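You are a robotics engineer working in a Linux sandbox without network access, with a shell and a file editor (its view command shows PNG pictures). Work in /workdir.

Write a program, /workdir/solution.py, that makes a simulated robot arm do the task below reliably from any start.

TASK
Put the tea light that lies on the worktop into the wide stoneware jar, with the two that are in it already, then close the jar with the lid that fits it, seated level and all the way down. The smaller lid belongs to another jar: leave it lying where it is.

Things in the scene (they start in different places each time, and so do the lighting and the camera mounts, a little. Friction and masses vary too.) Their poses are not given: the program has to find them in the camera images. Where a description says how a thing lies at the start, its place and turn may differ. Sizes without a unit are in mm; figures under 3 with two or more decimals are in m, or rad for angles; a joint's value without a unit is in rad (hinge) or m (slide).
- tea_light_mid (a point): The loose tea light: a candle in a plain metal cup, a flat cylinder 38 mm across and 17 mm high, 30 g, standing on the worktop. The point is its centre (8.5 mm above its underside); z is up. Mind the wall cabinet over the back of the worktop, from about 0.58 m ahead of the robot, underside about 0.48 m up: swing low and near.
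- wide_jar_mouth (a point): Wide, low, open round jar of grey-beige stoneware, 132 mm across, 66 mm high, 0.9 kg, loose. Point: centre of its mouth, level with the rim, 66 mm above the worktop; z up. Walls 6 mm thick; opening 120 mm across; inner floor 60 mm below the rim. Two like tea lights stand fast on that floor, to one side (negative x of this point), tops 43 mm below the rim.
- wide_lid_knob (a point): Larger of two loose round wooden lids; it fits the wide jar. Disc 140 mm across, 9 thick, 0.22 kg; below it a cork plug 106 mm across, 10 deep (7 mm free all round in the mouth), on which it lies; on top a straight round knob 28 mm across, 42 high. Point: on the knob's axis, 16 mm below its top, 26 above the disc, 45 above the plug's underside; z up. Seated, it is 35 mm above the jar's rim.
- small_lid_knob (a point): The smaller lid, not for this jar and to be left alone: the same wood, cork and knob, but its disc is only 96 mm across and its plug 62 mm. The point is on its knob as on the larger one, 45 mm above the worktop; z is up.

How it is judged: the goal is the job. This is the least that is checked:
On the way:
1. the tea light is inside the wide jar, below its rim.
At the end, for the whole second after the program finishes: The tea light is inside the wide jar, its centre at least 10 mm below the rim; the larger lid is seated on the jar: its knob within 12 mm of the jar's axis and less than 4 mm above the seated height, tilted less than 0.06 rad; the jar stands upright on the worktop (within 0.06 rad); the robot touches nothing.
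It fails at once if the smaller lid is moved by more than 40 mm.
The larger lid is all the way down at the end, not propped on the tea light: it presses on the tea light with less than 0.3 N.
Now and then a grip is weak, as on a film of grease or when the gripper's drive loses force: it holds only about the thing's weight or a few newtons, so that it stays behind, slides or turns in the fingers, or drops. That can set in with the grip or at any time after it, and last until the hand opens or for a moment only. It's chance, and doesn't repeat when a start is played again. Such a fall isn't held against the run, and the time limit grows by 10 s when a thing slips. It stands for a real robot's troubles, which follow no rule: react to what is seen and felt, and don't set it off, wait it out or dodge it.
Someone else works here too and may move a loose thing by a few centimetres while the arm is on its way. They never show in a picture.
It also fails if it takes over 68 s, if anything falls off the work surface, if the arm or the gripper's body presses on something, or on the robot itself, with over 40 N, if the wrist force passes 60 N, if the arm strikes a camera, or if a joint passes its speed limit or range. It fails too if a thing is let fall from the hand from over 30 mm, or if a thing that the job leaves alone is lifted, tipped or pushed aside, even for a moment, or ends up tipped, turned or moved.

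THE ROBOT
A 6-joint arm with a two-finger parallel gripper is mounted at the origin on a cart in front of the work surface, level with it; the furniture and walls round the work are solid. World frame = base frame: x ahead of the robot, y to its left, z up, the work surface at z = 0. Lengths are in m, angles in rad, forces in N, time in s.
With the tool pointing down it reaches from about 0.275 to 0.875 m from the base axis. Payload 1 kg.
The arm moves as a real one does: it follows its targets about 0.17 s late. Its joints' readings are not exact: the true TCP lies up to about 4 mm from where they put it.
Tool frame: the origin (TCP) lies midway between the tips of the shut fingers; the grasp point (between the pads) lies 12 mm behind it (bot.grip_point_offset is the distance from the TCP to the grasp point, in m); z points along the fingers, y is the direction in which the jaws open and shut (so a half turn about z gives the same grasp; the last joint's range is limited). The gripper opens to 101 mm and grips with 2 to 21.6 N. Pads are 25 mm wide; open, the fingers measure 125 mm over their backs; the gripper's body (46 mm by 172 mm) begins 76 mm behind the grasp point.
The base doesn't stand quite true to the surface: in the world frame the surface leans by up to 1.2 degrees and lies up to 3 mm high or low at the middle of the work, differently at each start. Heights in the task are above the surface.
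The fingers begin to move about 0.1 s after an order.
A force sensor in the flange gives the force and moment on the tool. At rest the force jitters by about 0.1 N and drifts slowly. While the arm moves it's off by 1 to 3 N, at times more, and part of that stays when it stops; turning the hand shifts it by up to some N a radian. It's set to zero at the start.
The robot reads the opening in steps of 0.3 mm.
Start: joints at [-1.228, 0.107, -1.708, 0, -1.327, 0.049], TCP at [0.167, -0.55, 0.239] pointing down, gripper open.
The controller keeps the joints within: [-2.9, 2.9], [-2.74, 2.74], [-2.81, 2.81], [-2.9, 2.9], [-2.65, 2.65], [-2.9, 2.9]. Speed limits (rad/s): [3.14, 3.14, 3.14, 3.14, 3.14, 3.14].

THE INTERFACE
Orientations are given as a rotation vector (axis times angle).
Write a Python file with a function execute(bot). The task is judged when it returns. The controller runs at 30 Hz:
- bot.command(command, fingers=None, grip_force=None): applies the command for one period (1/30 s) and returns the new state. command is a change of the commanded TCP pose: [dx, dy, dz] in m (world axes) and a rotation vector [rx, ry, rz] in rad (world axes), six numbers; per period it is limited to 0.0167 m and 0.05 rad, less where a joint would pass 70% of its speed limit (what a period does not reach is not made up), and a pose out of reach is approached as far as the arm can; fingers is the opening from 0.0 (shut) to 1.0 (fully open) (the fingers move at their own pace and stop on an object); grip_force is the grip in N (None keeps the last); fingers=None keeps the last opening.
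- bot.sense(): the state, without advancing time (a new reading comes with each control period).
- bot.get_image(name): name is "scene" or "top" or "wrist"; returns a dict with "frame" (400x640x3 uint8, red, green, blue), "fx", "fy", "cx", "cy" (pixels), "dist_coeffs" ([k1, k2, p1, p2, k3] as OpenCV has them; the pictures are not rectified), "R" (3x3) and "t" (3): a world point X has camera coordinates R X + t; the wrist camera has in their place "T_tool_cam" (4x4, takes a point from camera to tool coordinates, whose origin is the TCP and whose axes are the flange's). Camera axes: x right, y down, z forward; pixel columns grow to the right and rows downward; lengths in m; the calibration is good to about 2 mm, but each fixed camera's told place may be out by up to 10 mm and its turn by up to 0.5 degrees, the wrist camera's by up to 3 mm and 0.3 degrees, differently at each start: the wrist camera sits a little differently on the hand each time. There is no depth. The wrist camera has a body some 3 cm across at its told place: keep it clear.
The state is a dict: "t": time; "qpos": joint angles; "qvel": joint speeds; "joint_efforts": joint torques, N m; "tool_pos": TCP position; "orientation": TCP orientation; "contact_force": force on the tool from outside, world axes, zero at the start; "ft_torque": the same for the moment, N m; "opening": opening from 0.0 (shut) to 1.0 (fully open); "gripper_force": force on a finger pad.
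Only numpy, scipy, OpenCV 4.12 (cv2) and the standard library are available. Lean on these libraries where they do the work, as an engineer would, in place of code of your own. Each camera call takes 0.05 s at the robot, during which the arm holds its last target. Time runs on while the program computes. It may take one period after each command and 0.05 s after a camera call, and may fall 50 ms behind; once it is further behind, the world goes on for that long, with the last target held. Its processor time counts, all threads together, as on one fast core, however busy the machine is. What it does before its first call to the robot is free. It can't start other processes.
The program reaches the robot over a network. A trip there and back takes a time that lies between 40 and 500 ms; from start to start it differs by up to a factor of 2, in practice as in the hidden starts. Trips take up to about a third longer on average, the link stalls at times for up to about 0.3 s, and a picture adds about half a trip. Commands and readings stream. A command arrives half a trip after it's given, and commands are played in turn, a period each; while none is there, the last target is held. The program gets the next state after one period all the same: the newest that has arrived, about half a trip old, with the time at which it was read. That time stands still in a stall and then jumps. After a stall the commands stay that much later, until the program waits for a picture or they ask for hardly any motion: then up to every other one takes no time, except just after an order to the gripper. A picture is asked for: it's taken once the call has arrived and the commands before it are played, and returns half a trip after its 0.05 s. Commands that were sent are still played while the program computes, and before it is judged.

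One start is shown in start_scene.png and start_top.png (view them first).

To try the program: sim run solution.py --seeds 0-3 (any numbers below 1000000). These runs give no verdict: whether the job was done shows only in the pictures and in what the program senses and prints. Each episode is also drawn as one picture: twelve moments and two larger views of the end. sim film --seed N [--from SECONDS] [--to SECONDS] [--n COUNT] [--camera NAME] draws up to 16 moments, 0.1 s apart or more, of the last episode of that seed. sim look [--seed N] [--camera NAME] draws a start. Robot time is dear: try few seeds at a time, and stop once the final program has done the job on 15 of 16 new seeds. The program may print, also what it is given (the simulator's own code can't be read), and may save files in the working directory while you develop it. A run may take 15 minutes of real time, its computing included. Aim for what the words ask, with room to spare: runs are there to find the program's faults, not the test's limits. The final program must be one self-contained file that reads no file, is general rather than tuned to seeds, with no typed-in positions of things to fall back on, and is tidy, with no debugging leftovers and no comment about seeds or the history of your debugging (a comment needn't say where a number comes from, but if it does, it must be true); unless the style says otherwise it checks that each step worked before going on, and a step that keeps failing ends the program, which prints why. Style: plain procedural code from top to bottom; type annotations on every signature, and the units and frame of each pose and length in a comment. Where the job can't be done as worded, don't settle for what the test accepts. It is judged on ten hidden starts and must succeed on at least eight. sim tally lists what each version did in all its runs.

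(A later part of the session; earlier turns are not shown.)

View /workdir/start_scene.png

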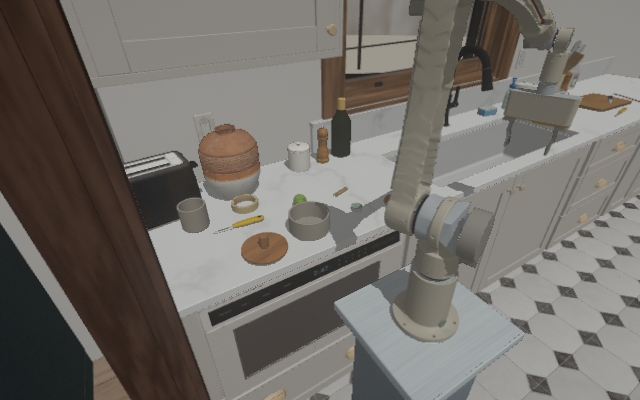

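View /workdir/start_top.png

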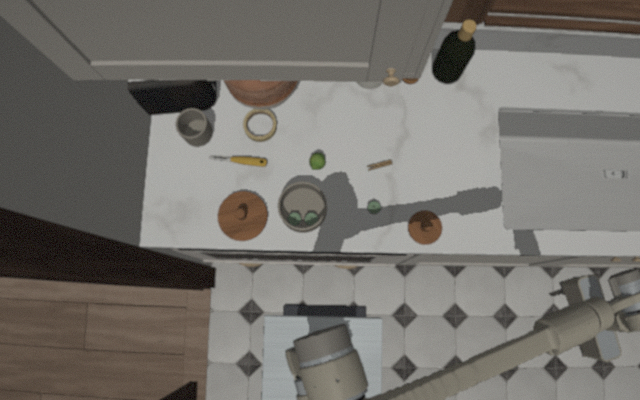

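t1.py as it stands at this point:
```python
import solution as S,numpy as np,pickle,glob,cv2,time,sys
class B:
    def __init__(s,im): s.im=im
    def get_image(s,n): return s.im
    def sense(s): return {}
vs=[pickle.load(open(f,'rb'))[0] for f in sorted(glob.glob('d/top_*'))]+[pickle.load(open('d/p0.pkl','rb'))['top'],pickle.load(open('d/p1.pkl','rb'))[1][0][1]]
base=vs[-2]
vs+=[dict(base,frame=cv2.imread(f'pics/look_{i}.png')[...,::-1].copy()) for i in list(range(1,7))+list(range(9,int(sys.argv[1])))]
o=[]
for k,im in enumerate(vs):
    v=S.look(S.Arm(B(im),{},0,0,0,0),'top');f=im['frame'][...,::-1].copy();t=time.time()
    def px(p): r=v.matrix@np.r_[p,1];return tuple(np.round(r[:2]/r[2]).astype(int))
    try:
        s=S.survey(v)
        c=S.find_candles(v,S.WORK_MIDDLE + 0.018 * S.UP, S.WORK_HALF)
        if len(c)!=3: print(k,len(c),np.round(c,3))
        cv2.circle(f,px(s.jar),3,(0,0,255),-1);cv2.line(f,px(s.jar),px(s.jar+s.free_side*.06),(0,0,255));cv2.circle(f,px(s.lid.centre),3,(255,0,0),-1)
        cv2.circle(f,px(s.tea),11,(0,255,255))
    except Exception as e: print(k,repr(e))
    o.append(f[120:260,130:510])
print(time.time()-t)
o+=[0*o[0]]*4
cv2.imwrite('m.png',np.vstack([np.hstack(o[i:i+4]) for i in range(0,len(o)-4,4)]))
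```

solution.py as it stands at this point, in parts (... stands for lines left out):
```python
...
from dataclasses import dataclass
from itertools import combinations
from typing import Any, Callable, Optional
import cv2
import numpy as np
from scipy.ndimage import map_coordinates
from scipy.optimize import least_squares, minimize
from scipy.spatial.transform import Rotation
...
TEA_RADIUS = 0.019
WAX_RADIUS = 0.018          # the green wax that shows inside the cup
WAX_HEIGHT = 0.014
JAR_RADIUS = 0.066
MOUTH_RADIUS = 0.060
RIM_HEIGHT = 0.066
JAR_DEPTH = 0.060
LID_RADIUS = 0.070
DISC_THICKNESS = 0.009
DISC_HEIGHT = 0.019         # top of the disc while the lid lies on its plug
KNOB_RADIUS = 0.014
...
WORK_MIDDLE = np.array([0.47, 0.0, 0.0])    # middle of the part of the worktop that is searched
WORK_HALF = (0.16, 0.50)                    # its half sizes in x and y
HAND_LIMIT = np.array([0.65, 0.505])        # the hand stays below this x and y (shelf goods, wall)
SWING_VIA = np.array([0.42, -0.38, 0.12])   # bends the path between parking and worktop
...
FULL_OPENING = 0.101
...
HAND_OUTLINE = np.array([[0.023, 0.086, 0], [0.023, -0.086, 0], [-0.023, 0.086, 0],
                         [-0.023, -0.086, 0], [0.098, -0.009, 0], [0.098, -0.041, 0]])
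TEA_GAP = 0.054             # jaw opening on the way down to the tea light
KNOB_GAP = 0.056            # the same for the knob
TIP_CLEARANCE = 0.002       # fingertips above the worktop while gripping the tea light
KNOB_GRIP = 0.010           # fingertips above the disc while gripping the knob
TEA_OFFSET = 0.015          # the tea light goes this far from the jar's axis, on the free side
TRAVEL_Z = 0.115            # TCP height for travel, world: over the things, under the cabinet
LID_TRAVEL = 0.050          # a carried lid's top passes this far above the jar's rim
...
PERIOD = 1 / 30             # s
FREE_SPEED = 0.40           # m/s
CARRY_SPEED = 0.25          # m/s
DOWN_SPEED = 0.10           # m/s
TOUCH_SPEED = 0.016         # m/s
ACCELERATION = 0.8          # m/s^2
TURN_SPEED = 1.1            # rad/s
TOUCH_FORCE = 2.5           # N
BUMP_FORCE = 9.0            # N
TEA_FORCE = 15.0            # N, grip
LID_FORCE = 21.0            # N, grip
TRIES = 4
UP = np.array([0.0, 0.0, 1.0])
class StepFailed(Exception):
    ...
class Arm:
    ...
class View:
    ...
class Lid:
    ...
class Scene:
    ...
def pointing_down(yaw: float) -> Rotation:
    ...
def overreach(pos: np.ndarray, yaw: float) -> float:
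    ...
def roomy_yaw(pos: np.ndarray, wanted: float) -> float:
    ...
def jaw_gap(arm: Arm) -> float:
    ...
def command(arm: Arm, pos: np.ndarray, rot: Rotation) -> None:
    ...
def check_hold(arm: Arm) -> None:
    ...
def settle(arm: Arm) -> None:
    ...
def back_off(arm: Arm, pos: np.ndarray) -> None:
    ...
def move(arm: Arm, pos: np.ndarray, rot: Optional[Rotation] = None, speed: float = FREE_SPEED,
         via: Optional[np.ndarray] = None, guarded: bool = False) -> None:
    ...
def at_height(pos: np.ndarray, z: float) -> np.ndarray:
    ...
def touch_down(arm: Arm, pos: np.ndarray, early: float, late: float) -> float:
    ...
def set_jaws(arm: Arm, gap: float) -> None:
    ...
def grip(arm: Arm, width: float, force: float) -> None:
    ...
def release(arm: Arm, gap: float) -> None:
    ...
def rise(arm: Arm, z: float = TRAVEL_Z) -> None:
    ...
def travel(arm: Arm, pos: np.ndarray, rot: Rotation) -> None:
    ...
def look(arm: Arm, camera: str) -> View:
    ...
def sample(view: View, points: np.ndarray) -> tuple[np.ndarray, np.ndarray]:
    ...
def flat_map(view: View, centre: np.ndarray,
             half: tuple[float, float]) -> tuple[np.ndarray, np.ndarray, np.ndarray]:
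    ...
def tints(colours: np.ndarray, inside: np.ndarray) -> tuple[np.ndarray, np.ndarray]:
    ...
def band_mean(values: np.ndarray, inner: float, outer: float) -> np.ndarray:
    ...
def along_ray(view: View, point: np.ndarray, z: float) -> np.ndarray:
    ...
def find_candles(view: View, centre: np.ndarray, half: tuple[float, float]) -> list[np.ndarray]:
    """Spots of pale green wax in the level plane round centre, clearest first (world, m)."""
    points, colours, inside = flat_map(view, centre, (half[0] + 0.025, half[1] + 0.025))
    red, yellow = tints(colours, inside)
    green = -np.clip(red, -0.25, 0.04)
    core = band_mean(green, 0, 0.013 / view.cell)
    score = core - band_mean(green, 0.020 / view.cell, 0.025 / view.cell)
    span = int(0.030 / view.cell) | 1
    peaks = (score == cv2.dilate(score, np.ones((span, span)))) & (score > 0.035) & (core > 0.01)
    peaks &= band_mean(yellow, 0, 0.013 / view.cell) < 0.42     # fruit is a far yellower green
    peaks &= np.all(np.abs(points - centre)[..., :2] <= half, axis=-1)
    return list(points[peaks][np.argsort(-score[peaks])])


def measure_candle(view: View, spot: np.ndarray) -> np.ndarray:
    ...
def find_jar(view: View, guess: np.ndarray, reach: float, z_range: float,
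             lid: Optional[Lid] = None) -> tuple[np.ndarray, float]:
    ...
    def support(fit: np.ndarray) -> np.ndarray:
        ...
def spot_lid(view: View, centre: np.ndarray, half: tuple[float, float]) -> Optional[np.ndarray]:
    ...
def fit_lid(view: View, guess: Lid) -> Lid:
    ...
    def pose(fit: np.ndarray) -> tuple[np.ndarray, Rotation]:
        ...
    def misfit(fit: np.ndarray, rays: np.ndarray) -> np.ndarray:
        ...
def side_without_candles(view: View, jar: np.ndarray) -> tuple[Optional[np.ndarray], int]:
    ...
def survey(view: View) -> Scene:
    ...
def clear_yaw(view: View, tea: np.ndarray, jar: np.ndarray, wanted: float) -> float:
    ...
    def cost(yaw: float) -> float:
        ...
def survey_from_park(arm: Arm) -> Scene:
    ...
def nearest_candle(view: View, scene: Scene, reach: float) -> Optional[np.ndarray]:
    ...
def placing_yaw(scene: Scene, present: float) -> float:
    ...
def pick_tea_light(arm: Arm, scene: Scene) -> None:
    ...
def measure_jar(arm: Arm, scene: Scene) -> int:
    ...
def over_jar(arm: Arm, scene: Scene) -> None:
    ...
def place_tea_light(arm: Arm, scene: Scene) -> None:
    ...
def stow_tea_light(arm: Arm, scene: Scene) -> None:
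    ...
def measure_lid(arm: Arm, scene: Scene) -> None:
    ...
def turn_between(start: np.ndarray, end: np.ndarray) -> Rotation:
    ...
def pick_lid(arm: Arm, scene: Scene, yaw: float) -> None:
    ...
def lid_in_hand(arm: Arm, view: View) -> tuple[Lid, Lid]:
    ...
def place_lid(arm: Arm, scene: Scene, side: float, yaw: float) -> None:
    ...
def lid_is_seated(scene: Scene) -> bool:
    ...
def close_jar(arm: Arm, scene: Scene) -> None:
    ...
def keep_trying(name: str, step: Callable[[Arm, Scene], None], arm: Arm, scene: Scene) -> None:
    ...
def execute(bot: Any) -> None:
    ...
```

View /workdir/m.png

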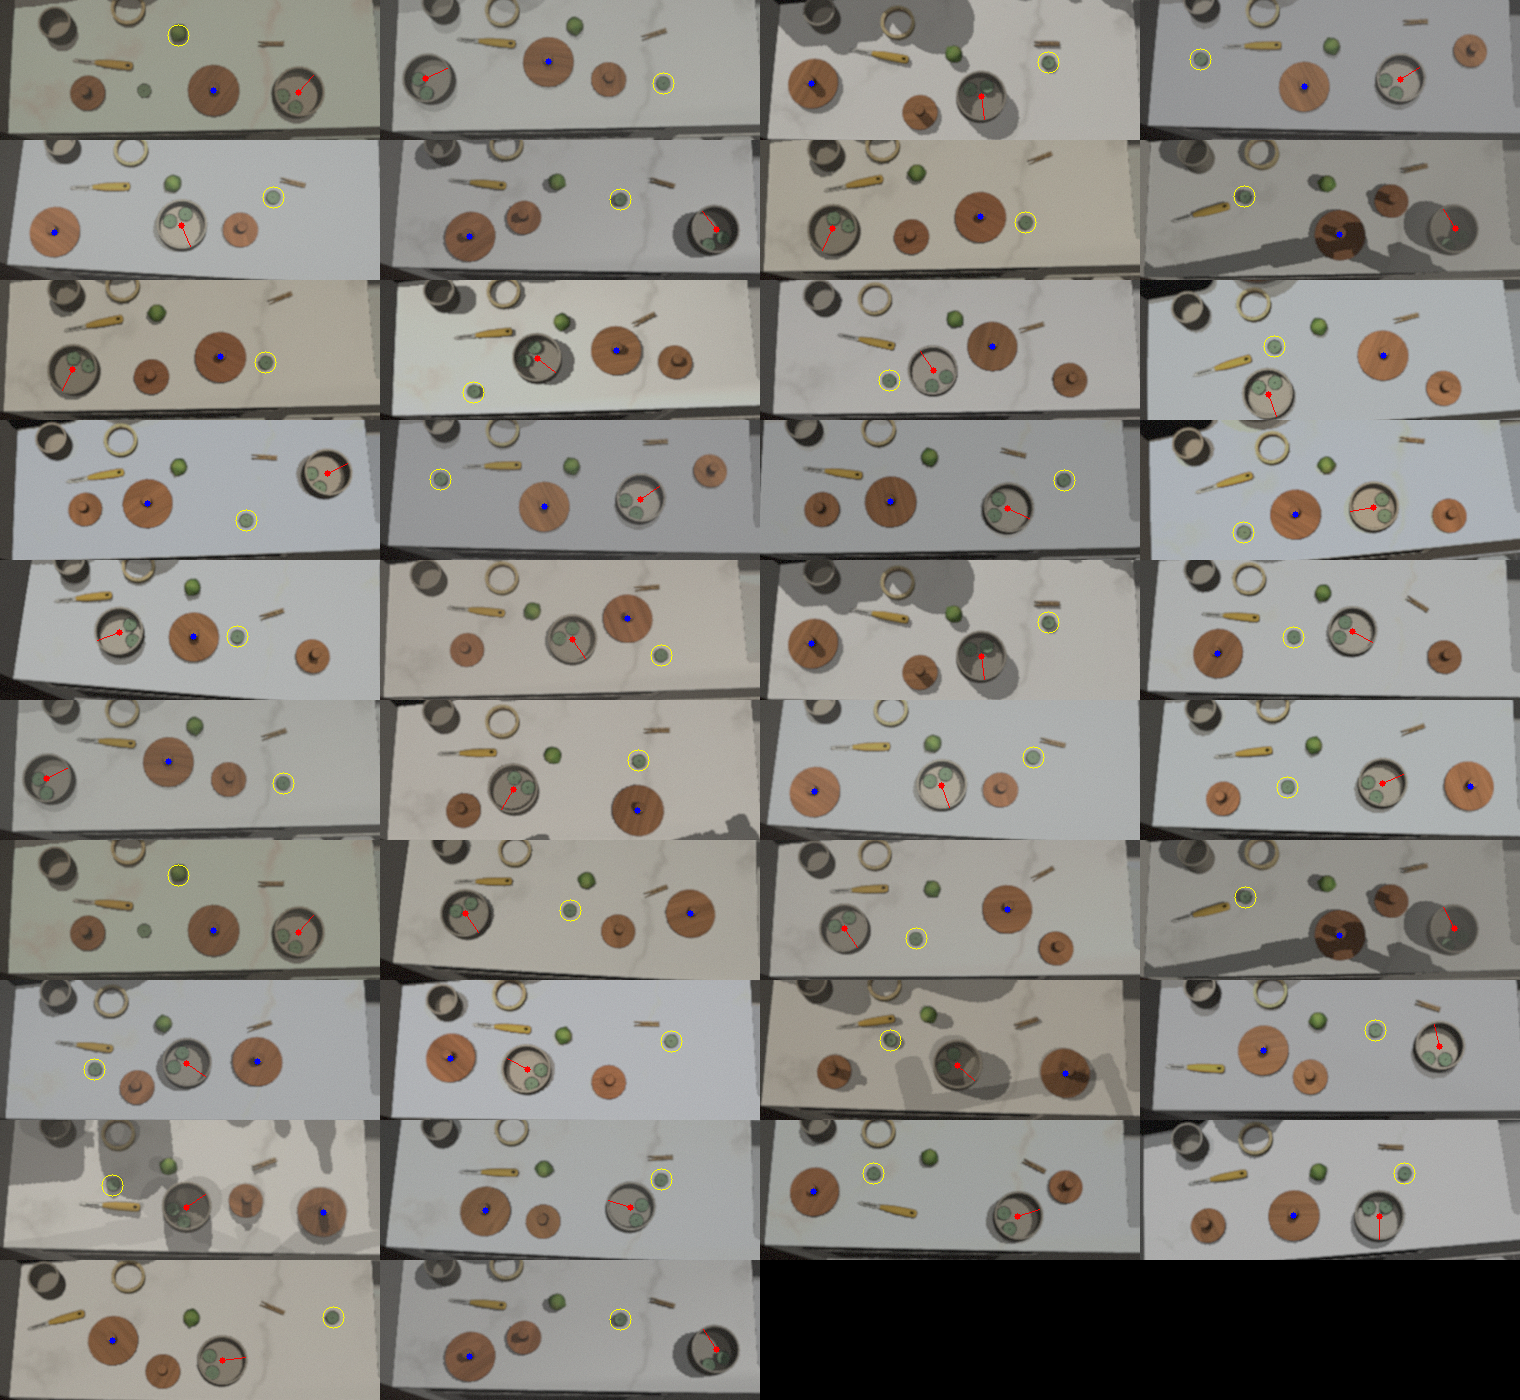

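```bash
cd /workdir; for s in $(seq 31 70); do sim look --seed $s --camera top >/dev/null; done; cat > t2.py <<'E'
exec(open('t1.py').read().split("o=[]")[0])
src=open('solution.py').read().replace('< 0.42 ','< 9 ');exec(src,S.__dict__)
for k,im in enumerate(vs):
    v=S.look(S.Arm(B(im),{},0,0,0,0),'top')
    c=S.find_candles(v,S.WORK_MIDDLE + 0.018 * S.UP, S.WORK_HALF)
    _,col,ins=S.flat_map(v,S.WORK_MIDDLE,S.WORK_HALF);m=np.median(col.reshape(-1,3),0);r=[]
    for p in c:
        q=S.flat_map(v,p,(.008,.008))[1].mean((0,1));r.append((round(float(q[1]-q[2]),2),round(float(q[1]-q[2]-m[1]+m[2]),2),round(float(q[0]-q[1]-m[0]+m[1]),2)))
    print(k,*sorted(r))
E
python3 t2.py 73
```

```text
0 (0.22, 0.12, -0.08) (0.22, 0.13, -0.08) (0.22, 0.13, -0.08) (0.43, 0.34, -0.11)
1 (0.17, 0.13, -0.12) (0.17, 0.14, -0.14) (0.18, 0.14, -0.13) (0.41, 0.38, -0.16)
2 (0.18, 0.15, -0.14) (0.18, 0.15, -0.14) (0.19, 0.16, -0.16) (0.57, 0.53, -0.22)
3 (0.15, 0.16, -0.12) (0.16, 0.16, -0.12) (0.16, 0.17, -0.13) (0.4, 0.41, -0.16)
4 (0.18, 0.17, -0.11) (0.18, 0.18, -0.11) (0.18, 0.18, -0.11) (0.43, 0.42, -0.15)
5 (0.16, 0.15, -0.14) (0.17, 0.16, -0.15) (0.17, 0.16, -0.15) (0.47, 0.46, -0.18)
6 (0.24, 0.15, -0.16) (0.24, 0.15, -0.16) (0.24, 0.15, -0.16) (0.6, 0.51, -0.22) (0.6, 0.51, -0.21)
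7 (0.09, 0.05, -0.05) (0.12, 0.08, -0.07) (0.2, 0.15, -0.15) (0.57, 0.53, -0.22)
8 (0.23, 0.15, -0.15) (0.24, 0.15, -0.16) (0.24, 0.15, -0.16) (0.6, 0.52, -0.22) (0.61, 0.52, -0.21)
9 (0.19, 0.14, -0.14) (0.21, 0.16, -0.15) (0.21, 0.16, -0.15) (0.6, 0.55, -0.22)
10 (0.18, 0.16, -0.15) (0.18, 0.16, -0.15) (0.19, 0.16, -0.15) (0.57, 0.55, -0.22)
11 (0.21, 0.22, -0.12) (0.21, 0.22, -0.12) (0.21, 0.22, -0.12) (0.61, 0.61, -0.2)
12 (0.22, 0.24, -0.09) (0.23, 0.25, -0.1) (0.23, 0.25, -0.1) (0.62, 0.64, -0.17)
13 (0.16, 0.16, -0.13) (0.16, 0.16, -0.12) (0.16, 0.16, -0.12) (0.41, 0.41, -0.16)
14 (0.2, 0.19, -0.14) (0.2, 0.2, -0.14) (0.2, 0.2, -0.13) (0.6, 0.6, -0.22)
15 (0.25, 0.27, -0.08) (0.25, 0.28, -0.08) (0.25, 0.28, -0.08) (0.59, 0.62, -0.13) (0.6, 0.62, -0.13)
16 (0.2, 0.2, -0.13) (0.21, 0.2, -0.13) (0.21, 0.2, -0.13) (0.61, 0.6, -0.2)
17 (0.19, 0.13, -0.13) (0.19, 0.13, -0.13) (0.2, 0.14, -0.14) (0.44, 0.39, -0.17)
18 (0.18, 0.14, -0.14) (0.18, 0.15, -0.15) (0.19, 0.16, -0.15) (0.58, 0.54, -0.22)
19 (0.19, 0.19, -0.14) (0.19, 0.19, -0.14) (0.19, 0.19, -0.14) (0.59, 0.59, -0.21)
20 (0.16, 0.13, -0.12) (0.17, 0.14, -0.13) (0.17, 0.14, -0.13) (0.42, 0.39, -0.16)
21 (0.2, 0.16, -0.16) (0.2, 0.16, -0.15) (0.2, 0.16, -0.15) (0.59, 0.54, -0.22)
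22 (0.17, 0.17, -0.11) (0.18, 0.18, -0.11) (0.18, 0.18, -0.11) (0.42, 0.42, -0.15)
23 (0.21, 0.21, -0.13) (0.21, 0.21, -0.13) (0.21, 0.21, -0.12) (0.59, 0.6, -0.2)
24 (0.22, 0.12, -0.08) (0.22, 0.13, -0.08) (0.22, 0.13, -0.08) (0.42, 0.33, -0.12)
25 (0.21, 0.15, -0.15) (0.21, 0.16, -0.15) (0.22, 0.16, -0.15) (0.58, 0.52, -0.19)
26 (0.17, 0.13, -0.13) (0.18, 0.13, -0.12) (0.18, 0.13, -0.12) (0.46, 0.41, -0.18)
27 (0.1, 0.05, -0.05) (0.11, 0.07, -0.06) (0.2, 0.15, -0.15) (0.58, 0.54, -0.22)
28 (0.14, 0.15, -0.1) (0.15, 0.16, -0.11) (0.15, 0.16, -0.11) (0.4, 0.4, -0.14)
29 (0.21, 0.23, -0.11) (0.21, 0.23, -0.11) (0.21, 0.23, -0.11) (0.61, 0.62, -0.19)
30 (0.22, 0.14, -0.15) (0.22, 0.14, -0.15) (0.23, 0.15, -0.15) (0.57, 0.5, -0.21)
31 (0.19, 0.19, -0.13) (0.19, 0.2, -0.14) (0.19, 0.2, -0.14) (0.58, 0.58, -0.2) (0.59, 0.6, -0.2)
32 (0.14, 0.09, -0.09) (0.17, 0.12, -0.12) (0.17, 0.12, -0.12) (0.46, 0.41, -0.16)
33 (0.16, 0.15, -0.13) (0.16, 0.15, -0.13) (0.16, 0.15, -0.13) (0.49, 0.48, -0.15)
34 (0.2, 0.18, -0.13) (0.2, 0.18, -0.13) (0.2, 0.18, -0.13) (0.6, 0.58, -0.2)
35 (0.17, 0.17, -0.16) (0.17, 0.17, -0.16) (0.17, 0.17, -0.16) (0.58, 0.58, -0.22)
36 (0.21, 0.15, -0.15) (0.22, 0.16, -0.15) (0.22, 0.16, -0.15) (0.6, 0.54, -0.22)
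37 (0.17, 0.15, -0.14) (0.17, 0.15, -0.14) (0.18, 0.16, -0.15) (0.48, 0.46, -0.18)
38 (0.22, 0.22, -0.11) (0.22, 0.22, -0.11) (0.22, 0.22, -0.11) (0.6, 0.6, -0.17)
39 (0.18, 0.18, -0.15) (0.18, 0.18, -0.15) (0.18, 0.18, -0.15) (0.6, 0.6, -0.22)
40 (0.17, 0.17, -0.16) (0.17, 0.17, -0.16) (0.17, 0.17, -0.16) (0.58, 0.57, -0.24)
41 (0.17, 0.18, -0.08) (0.18, 0.19, -0.08) (0.19, 0.19, -0.08) (0.39, 0.4, -0.11)
42 (0.18, 0.13, -0.08) (0.19, 0.14, -0.09) (0.19, 0.14, -0.09) (0.4, 0.35, -0.11)
43 (0.2, 0.21, -0.09) (0.21, 0.22, -0.1) (0.22, 0.22, -0.1) (0.42, 0.43, -0.14)
44 (0.2, 0.19, -0.14) (0.2, 0.19, -0.14) (0.2, 0.19, -0.14) (0.59, 0.58, -0.2)
45 (0.17, 0.18, -0.11) (0.17, 0.18, -0.11) (0.17, 0.18, -0.11) (0.44, 0.44, -0.16)
46 (0.2, 0.22, -0.12) (0.2, 0.22, -0.12) (0.2, 0.22, -0.12) (0.6, 0.62, -0.18)
47 (0.17, 0.15, -0.12) (0.17, 0.15, -0.12) (0.17, 0.15, -0.12) (0.44, 0.42, -0.17)
48 (0.13, 0.09, -0.09) (0.17, 0.13, -0.13) (0.17, 0.13, -0.13) (0.35, 0.31, -0.12)
49 (0.15, 0.16, -0.11) (0.16, 0.16, -0.11) (0.16, 0.17, -0.11) (0.38, 0.39, -0.15)
50 (0.24, 0.21, -0.09) (0.24, 0.21, -0.09) (0.24, 0.21, -0.09) (0.62, 0.59, -0.15)
51 (0.2, 0.15, -0.14) (0.21, 0.15, -0.14) (0.21, 0.16, -0.14) (0.59, 0.53, -0.2)
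52 (0.2, 0.14, -0.15) (0.21, 0.15, -0.15) (0.21, 0.16, -0.15) (0.57, 0.51, -0.22)
53 (0.21, 0.21, -0.12) (0.21, 0.21, -0.12) (0.21, 0.22, -0.12) (0.61, 0.62, -0.2)
54 (0.18, 0.17, -0.15) (0.18, 0.18, -0.15) (0.18, 0.18, -0.15) (0.59, 0.59, -0.22)
55 (0.24, 0.16, -0.09) (0.24, 0.16, -0.09) (0.24, 0.16, -0.09) (0.61, 0.53, -0.15)
56 (0.15, 0.15, -0.12) (0.16, 0.15, -0.12) (0.16, 0.16, -0.12) (0.45, 0.45, -0.16)
57 (0.2, 0.15, -0.15) (0.2, 0.15, -0.15) (0.2, 0.16, -0.15) (0.59, 0.54, -0.21)
58 (0.23, 0.23, -0.1) (0.23, 0.23, -0.1) (0.23, 0.24, -0.11) (0.62, 0.62, -0.18)
59 (0.19, 0.15, -0.15) (0.2, 0.16, -0.16) (0.2, 0.16, -0.15) (0.6, 0.56, -0.23)
60 (0.19, 0.16, -0.15) (0.19, 0.16, -0.15) (0.19, 0.16, -0.15) (0.57, 0.54, -0.22)
61 (0.14, 0.15, -0.1) (0.15, 0.16, -0.1) (0.15, 0.16, -0.1) (0.39, 0.4, -0.13)
62 (0.2, 0.18, -0.12) (0.2, 0.18, -0.12) (0.2, 0.18, -0.11) (0.59, 0.57, -0.2)
63 (0.17, 0.15, -0.14) (0.18, 0.16, -0.15) (0.19, 0.16, -0.15) (0.58, 0.56, -0.2)
64 (0.19, 0.18, -0.15) (0.19, 0.18, -0.15) (0.19, 0.18, -0.14) (0.58, 0.57, -0.21)
65 (0.16, 0.12, -0.12) (0.16, 0.12, -0.12) (0.16, 0.13, -0.12) (0.41, 0.38, -0.15)
66 (0.19, 0.19, -0.14) (0.19, 0.19, -0.14) (0.19, 0.19, -0.14) (0.55, 0.55, -0.2)
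67 (0.14, 0.12, -0.08) (0.17, 0.15, -0.1) (0.19, 0.17, -0.12) (0.41, 0.39, -0.14)
68 (0.17, 0.18, -0.15) (0.17, 0.18, -0.14) (0.17, 0.19, -0.15) (0.58, 0.59, -0.21)
69 (0.19, 0.19, -0.14) (0.19, 0.2, -0.14) (0.19, 0.2, -0.14) (0.6, 0.6, -0.21)
70 (0.16, 0.12, -0.1) (0.16, 0.13, -0.11) (0.17, 0.13, -0.1) (0.41, 0.37, -0.14)
71 (0.2, 0.19, -0.14) (0.2, 0.2, -0.14) (0.59, 0.59, -0.19)
72 (0.19, 0.16, -0.15) (0.19, 0.16, -0.15) (0.19, 0.16, -0.15) (0.57, 0.54, -0.23)
73 (0.17, 0.18, -0.09) (0.2, 0.2, -0.11) (0.21, 0.22, -0.12) (0.61, 0.62, -0.19)
74 (0.21, 0.15, -0.1) (0.23, 0.17, -0.1) (0.23, 0.17, -0.1) (0.61, 0.55, -0.18)
75 (0.16, 0.13, -0.13) (0.16, 0.13, -0.12) (0.16, 0.13, -0.12) (0.45, 0.42, -0.16)
76 (0.16, 0.13, -0.12) (0.16, 0.13, -0.12) (0.17, 0.14, -0.12) (0.41, 0.38, -0.15)
77 (0.15, 0.13, -0.13) (0.15, 0.14, -0.13) (0.15, 0.14, -0.13) (0.45, 0.44, -0.18)
```

```bash
cd /workdir; python3 - <<'E'
s=open('solution.py').read()
s=s.replace("""    red, yellow = tints(colours, inside)
    green = -np.clip(red, -0.25, 0.04)""","""    green = -np.clip(tints(colours, inside)[0], -0.25, 0.04)""")
s=s.replace("""    peaks &= band_mean(yellow, 0, 0.013 / view.cell) < 0.42     # fruit is a far yellower green
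""","""    yellow = band_mean(colours[..., 1] - colours[..., 2], 0, 0.013 / view.cell)
    score *= np.clip((0.40 - yellow) / 0.13, 0, 1)      # fruit is a far yellower green than wax
    peaks &= score > 0.035
""").replace("& (score > 0.035) & (core > 0.01)","& (core > 0.01)")
open('solution.py','w').write(s)
E
sed -i 's/range(0,len(o)-4,4)/range(36,len(o)-4,4)/' t1.py; python3 t1.py 73
```

View /workdir/m.png

```text
48 4 [[ 0.468 -0.178  0.018]
 [ 0.506 -0.156  0.018]
 [ 0.452 -0.356  0.018]
 [ 0.552  0.01   0.018]]
71 2 [[ 0.434 -0.036  0.018]
 [ 0.396 -0.06   0.018]]
71 ValueError('matmul: Input operand 1 has a mismatch in its core dimension 0, with gufunc signature (n?,k),(k,m?)->(n?,m?) (size 2 is different from 4)')
0.3423154354095459
```

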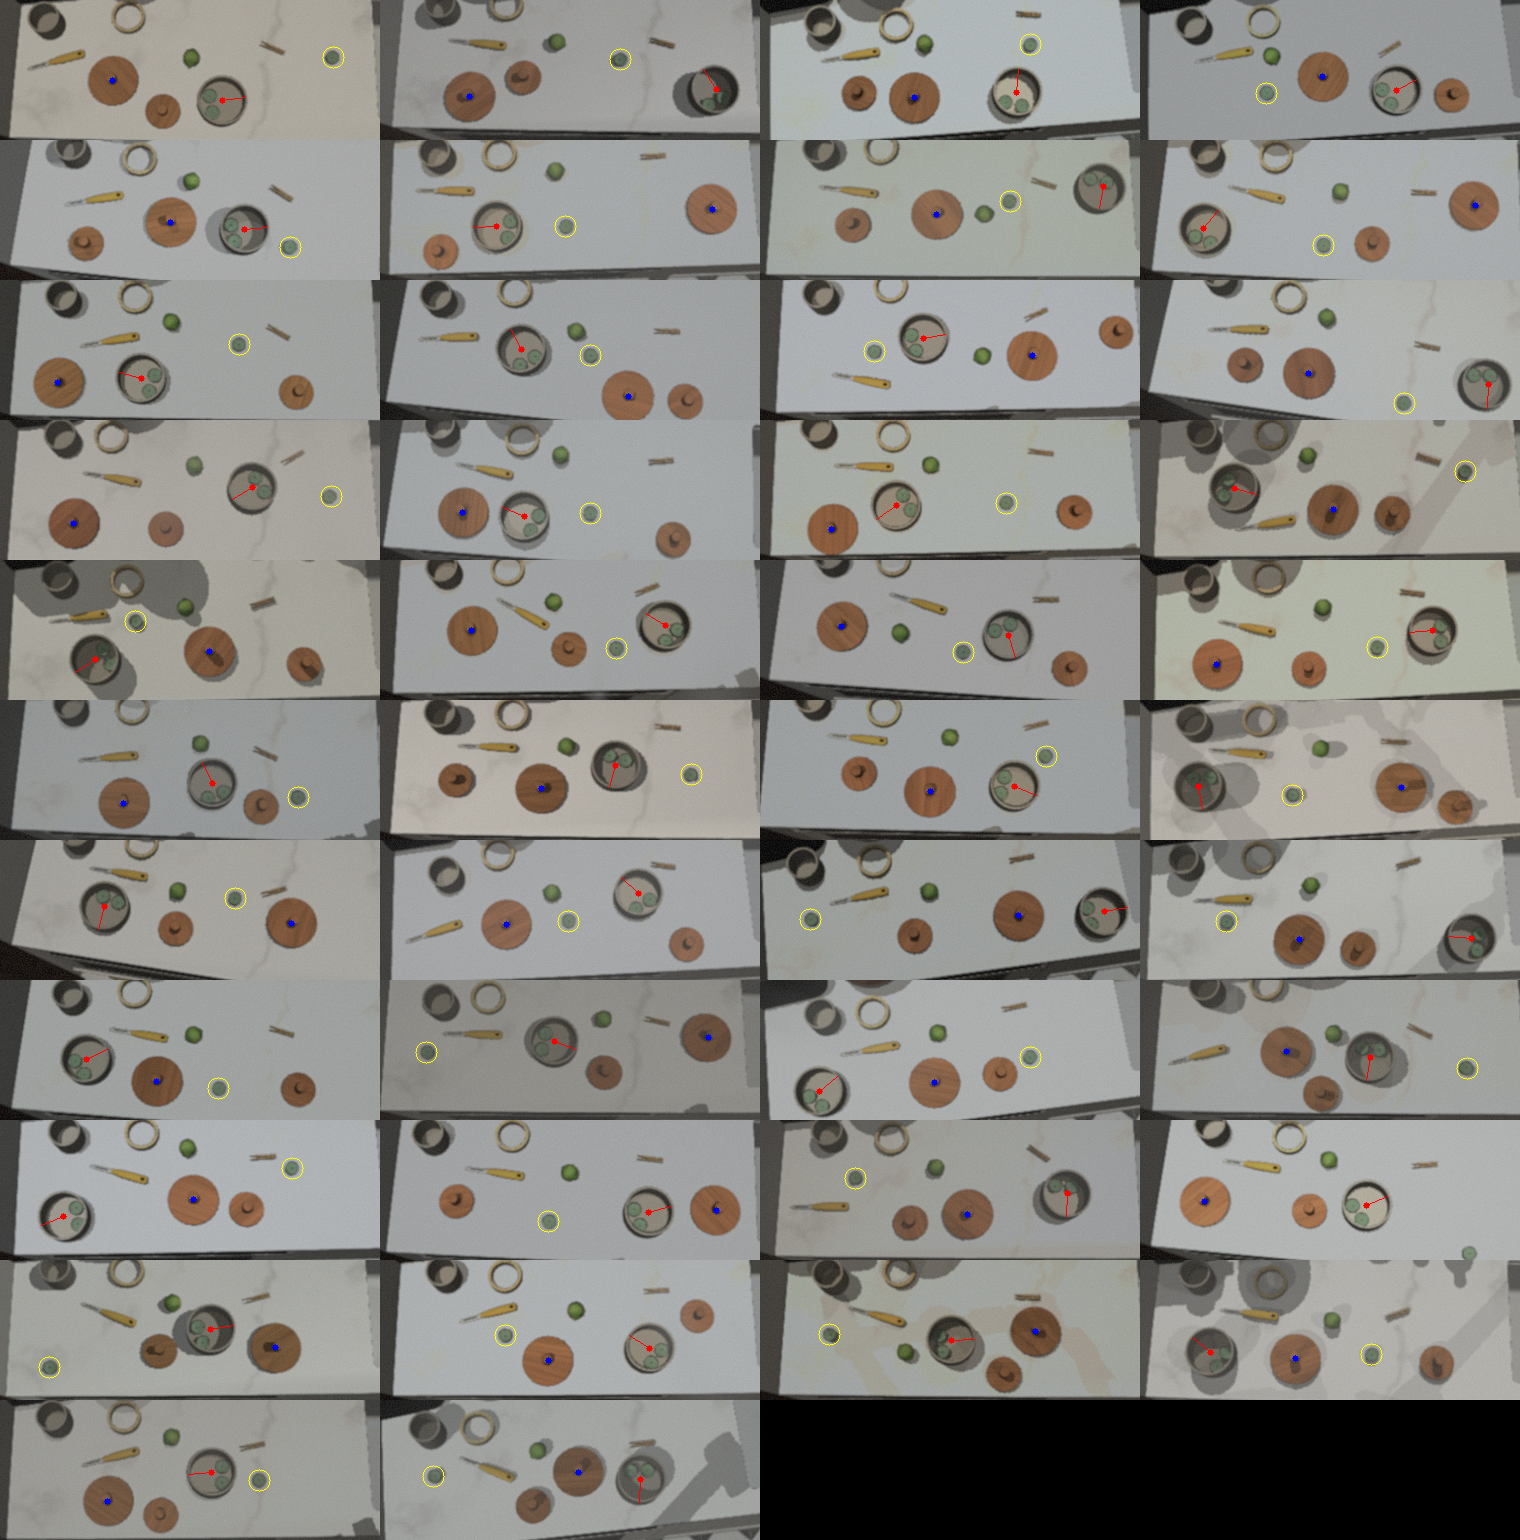

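```bash
cd /workdir; cat > go.sh <<'E'
cat solution.py wrap.py > dev.py; sim run dev.py --seeds $1
E
sh go.sh 20
```

```text
seed 20: ran (32.9 s, 1.0 s of it while the program computed)
  peaks (forces smoothed over 0.04 s; joint_speed as a share of its limit): {'wrist_N': 9.35, 'joint_speed': 0.56}; upsets: ['tea_light was moved 26 mm at 2.6 s']
  printed:
    id 3873b3
      [0.0] find_jar ([434.0, -333.3, 68.0], 0.9000) 
      [0.0] survey ([539.0, 230.6, 14.0], [434.0, -333.3, 68.0], [875.9, 482.5, 0.0], Lid([430.0, -28.0, 19.0], [0.0, 0.0, 1000.0])) 
      [4.0] measure_candle [515.6, 253.5, 7.0] 
      [4.0] clear_yaw 1.4000 
      [6.4] measure_candle [516.9, 252.9, 9.3] 
      [8.7] touch_down -0.0024 aim [516.9, 252.9, -4.7]
      [9.3] grip None ('0.0372', 15.0)
      [13.3] find_jar ([431.2, -319.3, 68.1], 0.7722) 
      [13.3] side_without_candles ([890.9, 454.2, -0.0], 2) 
      [14.6] find_jar ([431.2, -320.1, 68.4], 0.7722) 
      [14.6] side_without_candles (None, 3) 
      [17.5] touch_down 0.0102 aim [444.6, -313.3, 10.4]
      [19.5] find_jar ([431.0, -319.6, 67.6], 0.8611) 
      [19.5] side_without_candles (None, 3) 
    19.6 s: tea light into the jar: done
      [21.8] fit_lid Lid([425.1, -18.1, 14.4], [-2.0, 5.9, 1000.0]) 
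      [24.1] grip None ('0.0274', 21.0)
      [26.4] fit_lid Lid([431.4, -214.7, 118.8], [4.2, 0.6, 1000.0]) 
      [26.4] lid_in_hand (Lid([431.4, -214.7, 118.8], [4.2, 0.6, 1000.0]), Lid([0.8, 0.6, 8.6], [1.9, -2.6, -1000.0])) 
      [26.4] find_jar ([431.8, -319.9, 67.2], 0.4333) 
      [29.5] touch_down 0.0845 aim [431.3, -319.0, 84.8]
      [31.3] fit_lid Lid([431.5, -319.2, 74.9], [4.4, 5.3, 1000.0]) 
    31.5 s: lid onto the jar: done
seed 20 drawn, picture: /workdir/pics/film_9_20.png
1 run
```

View /workdir/pics/film_9_20.png

```bash
cd /workdir; cat > show.py <<'E'
import pickle,sys,cv2,numpy as np,re
rec,log=pickle.load(open(f'd/run_{sys.argv[1]}.pkl','rb'))
ims={}
for n,a,r in rec:
    v=a[0]
    if not isinstance(v,dict): continue
    k=v['eye'].tobytes()
    if k not in ims: ims[k]=np.clip((np.exp(v['log_rgb'].astype('f4'))-4)*1.3,0,255).astype('u1')[...,::-1].copy()
    f=ims[k]
    if r is None: cv2.putText(f,n+' FAIL',(10,60),0,.7,(0,0,255),2);continue
    x=np.array([float(t) for t in re.findall(r'-?\d+\.\d+',r)])/1000
    def circ(c,R,nn=(0,0,1)):
        nn=np.array(nn,float);u=np.cross([0,1,0],nn);u/=np.linalg.norm(u);w=np.cross(nn,u)
        for t in np.linspace(0,6.28,40):
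            p=v['matrix']@np.r_[c+R*(u*np.cos(t)+w*np.sin(t)),1];cv2.circle(f,tuple(np.round(p[:2]/p[2]).astype(int)),1,(255,0,255),-1)
    if n=='find_jar': circ(x[:3],.06);circ(x[:3],.066)
    if n=='fit_lid': circ(x[:3],.07,x[3:6])
    if n=='measure_candle': circ(x[:3],.018)
o=list(ims.values());o+=[0*o[0]]*3
cv2.imwrite('m.png',np.vstack([np.hstack(o[i:i+3]) for i in range(0,len(o)-3,3)]))
E
python3 show.py 3873b3
```

View /workdir/m.png

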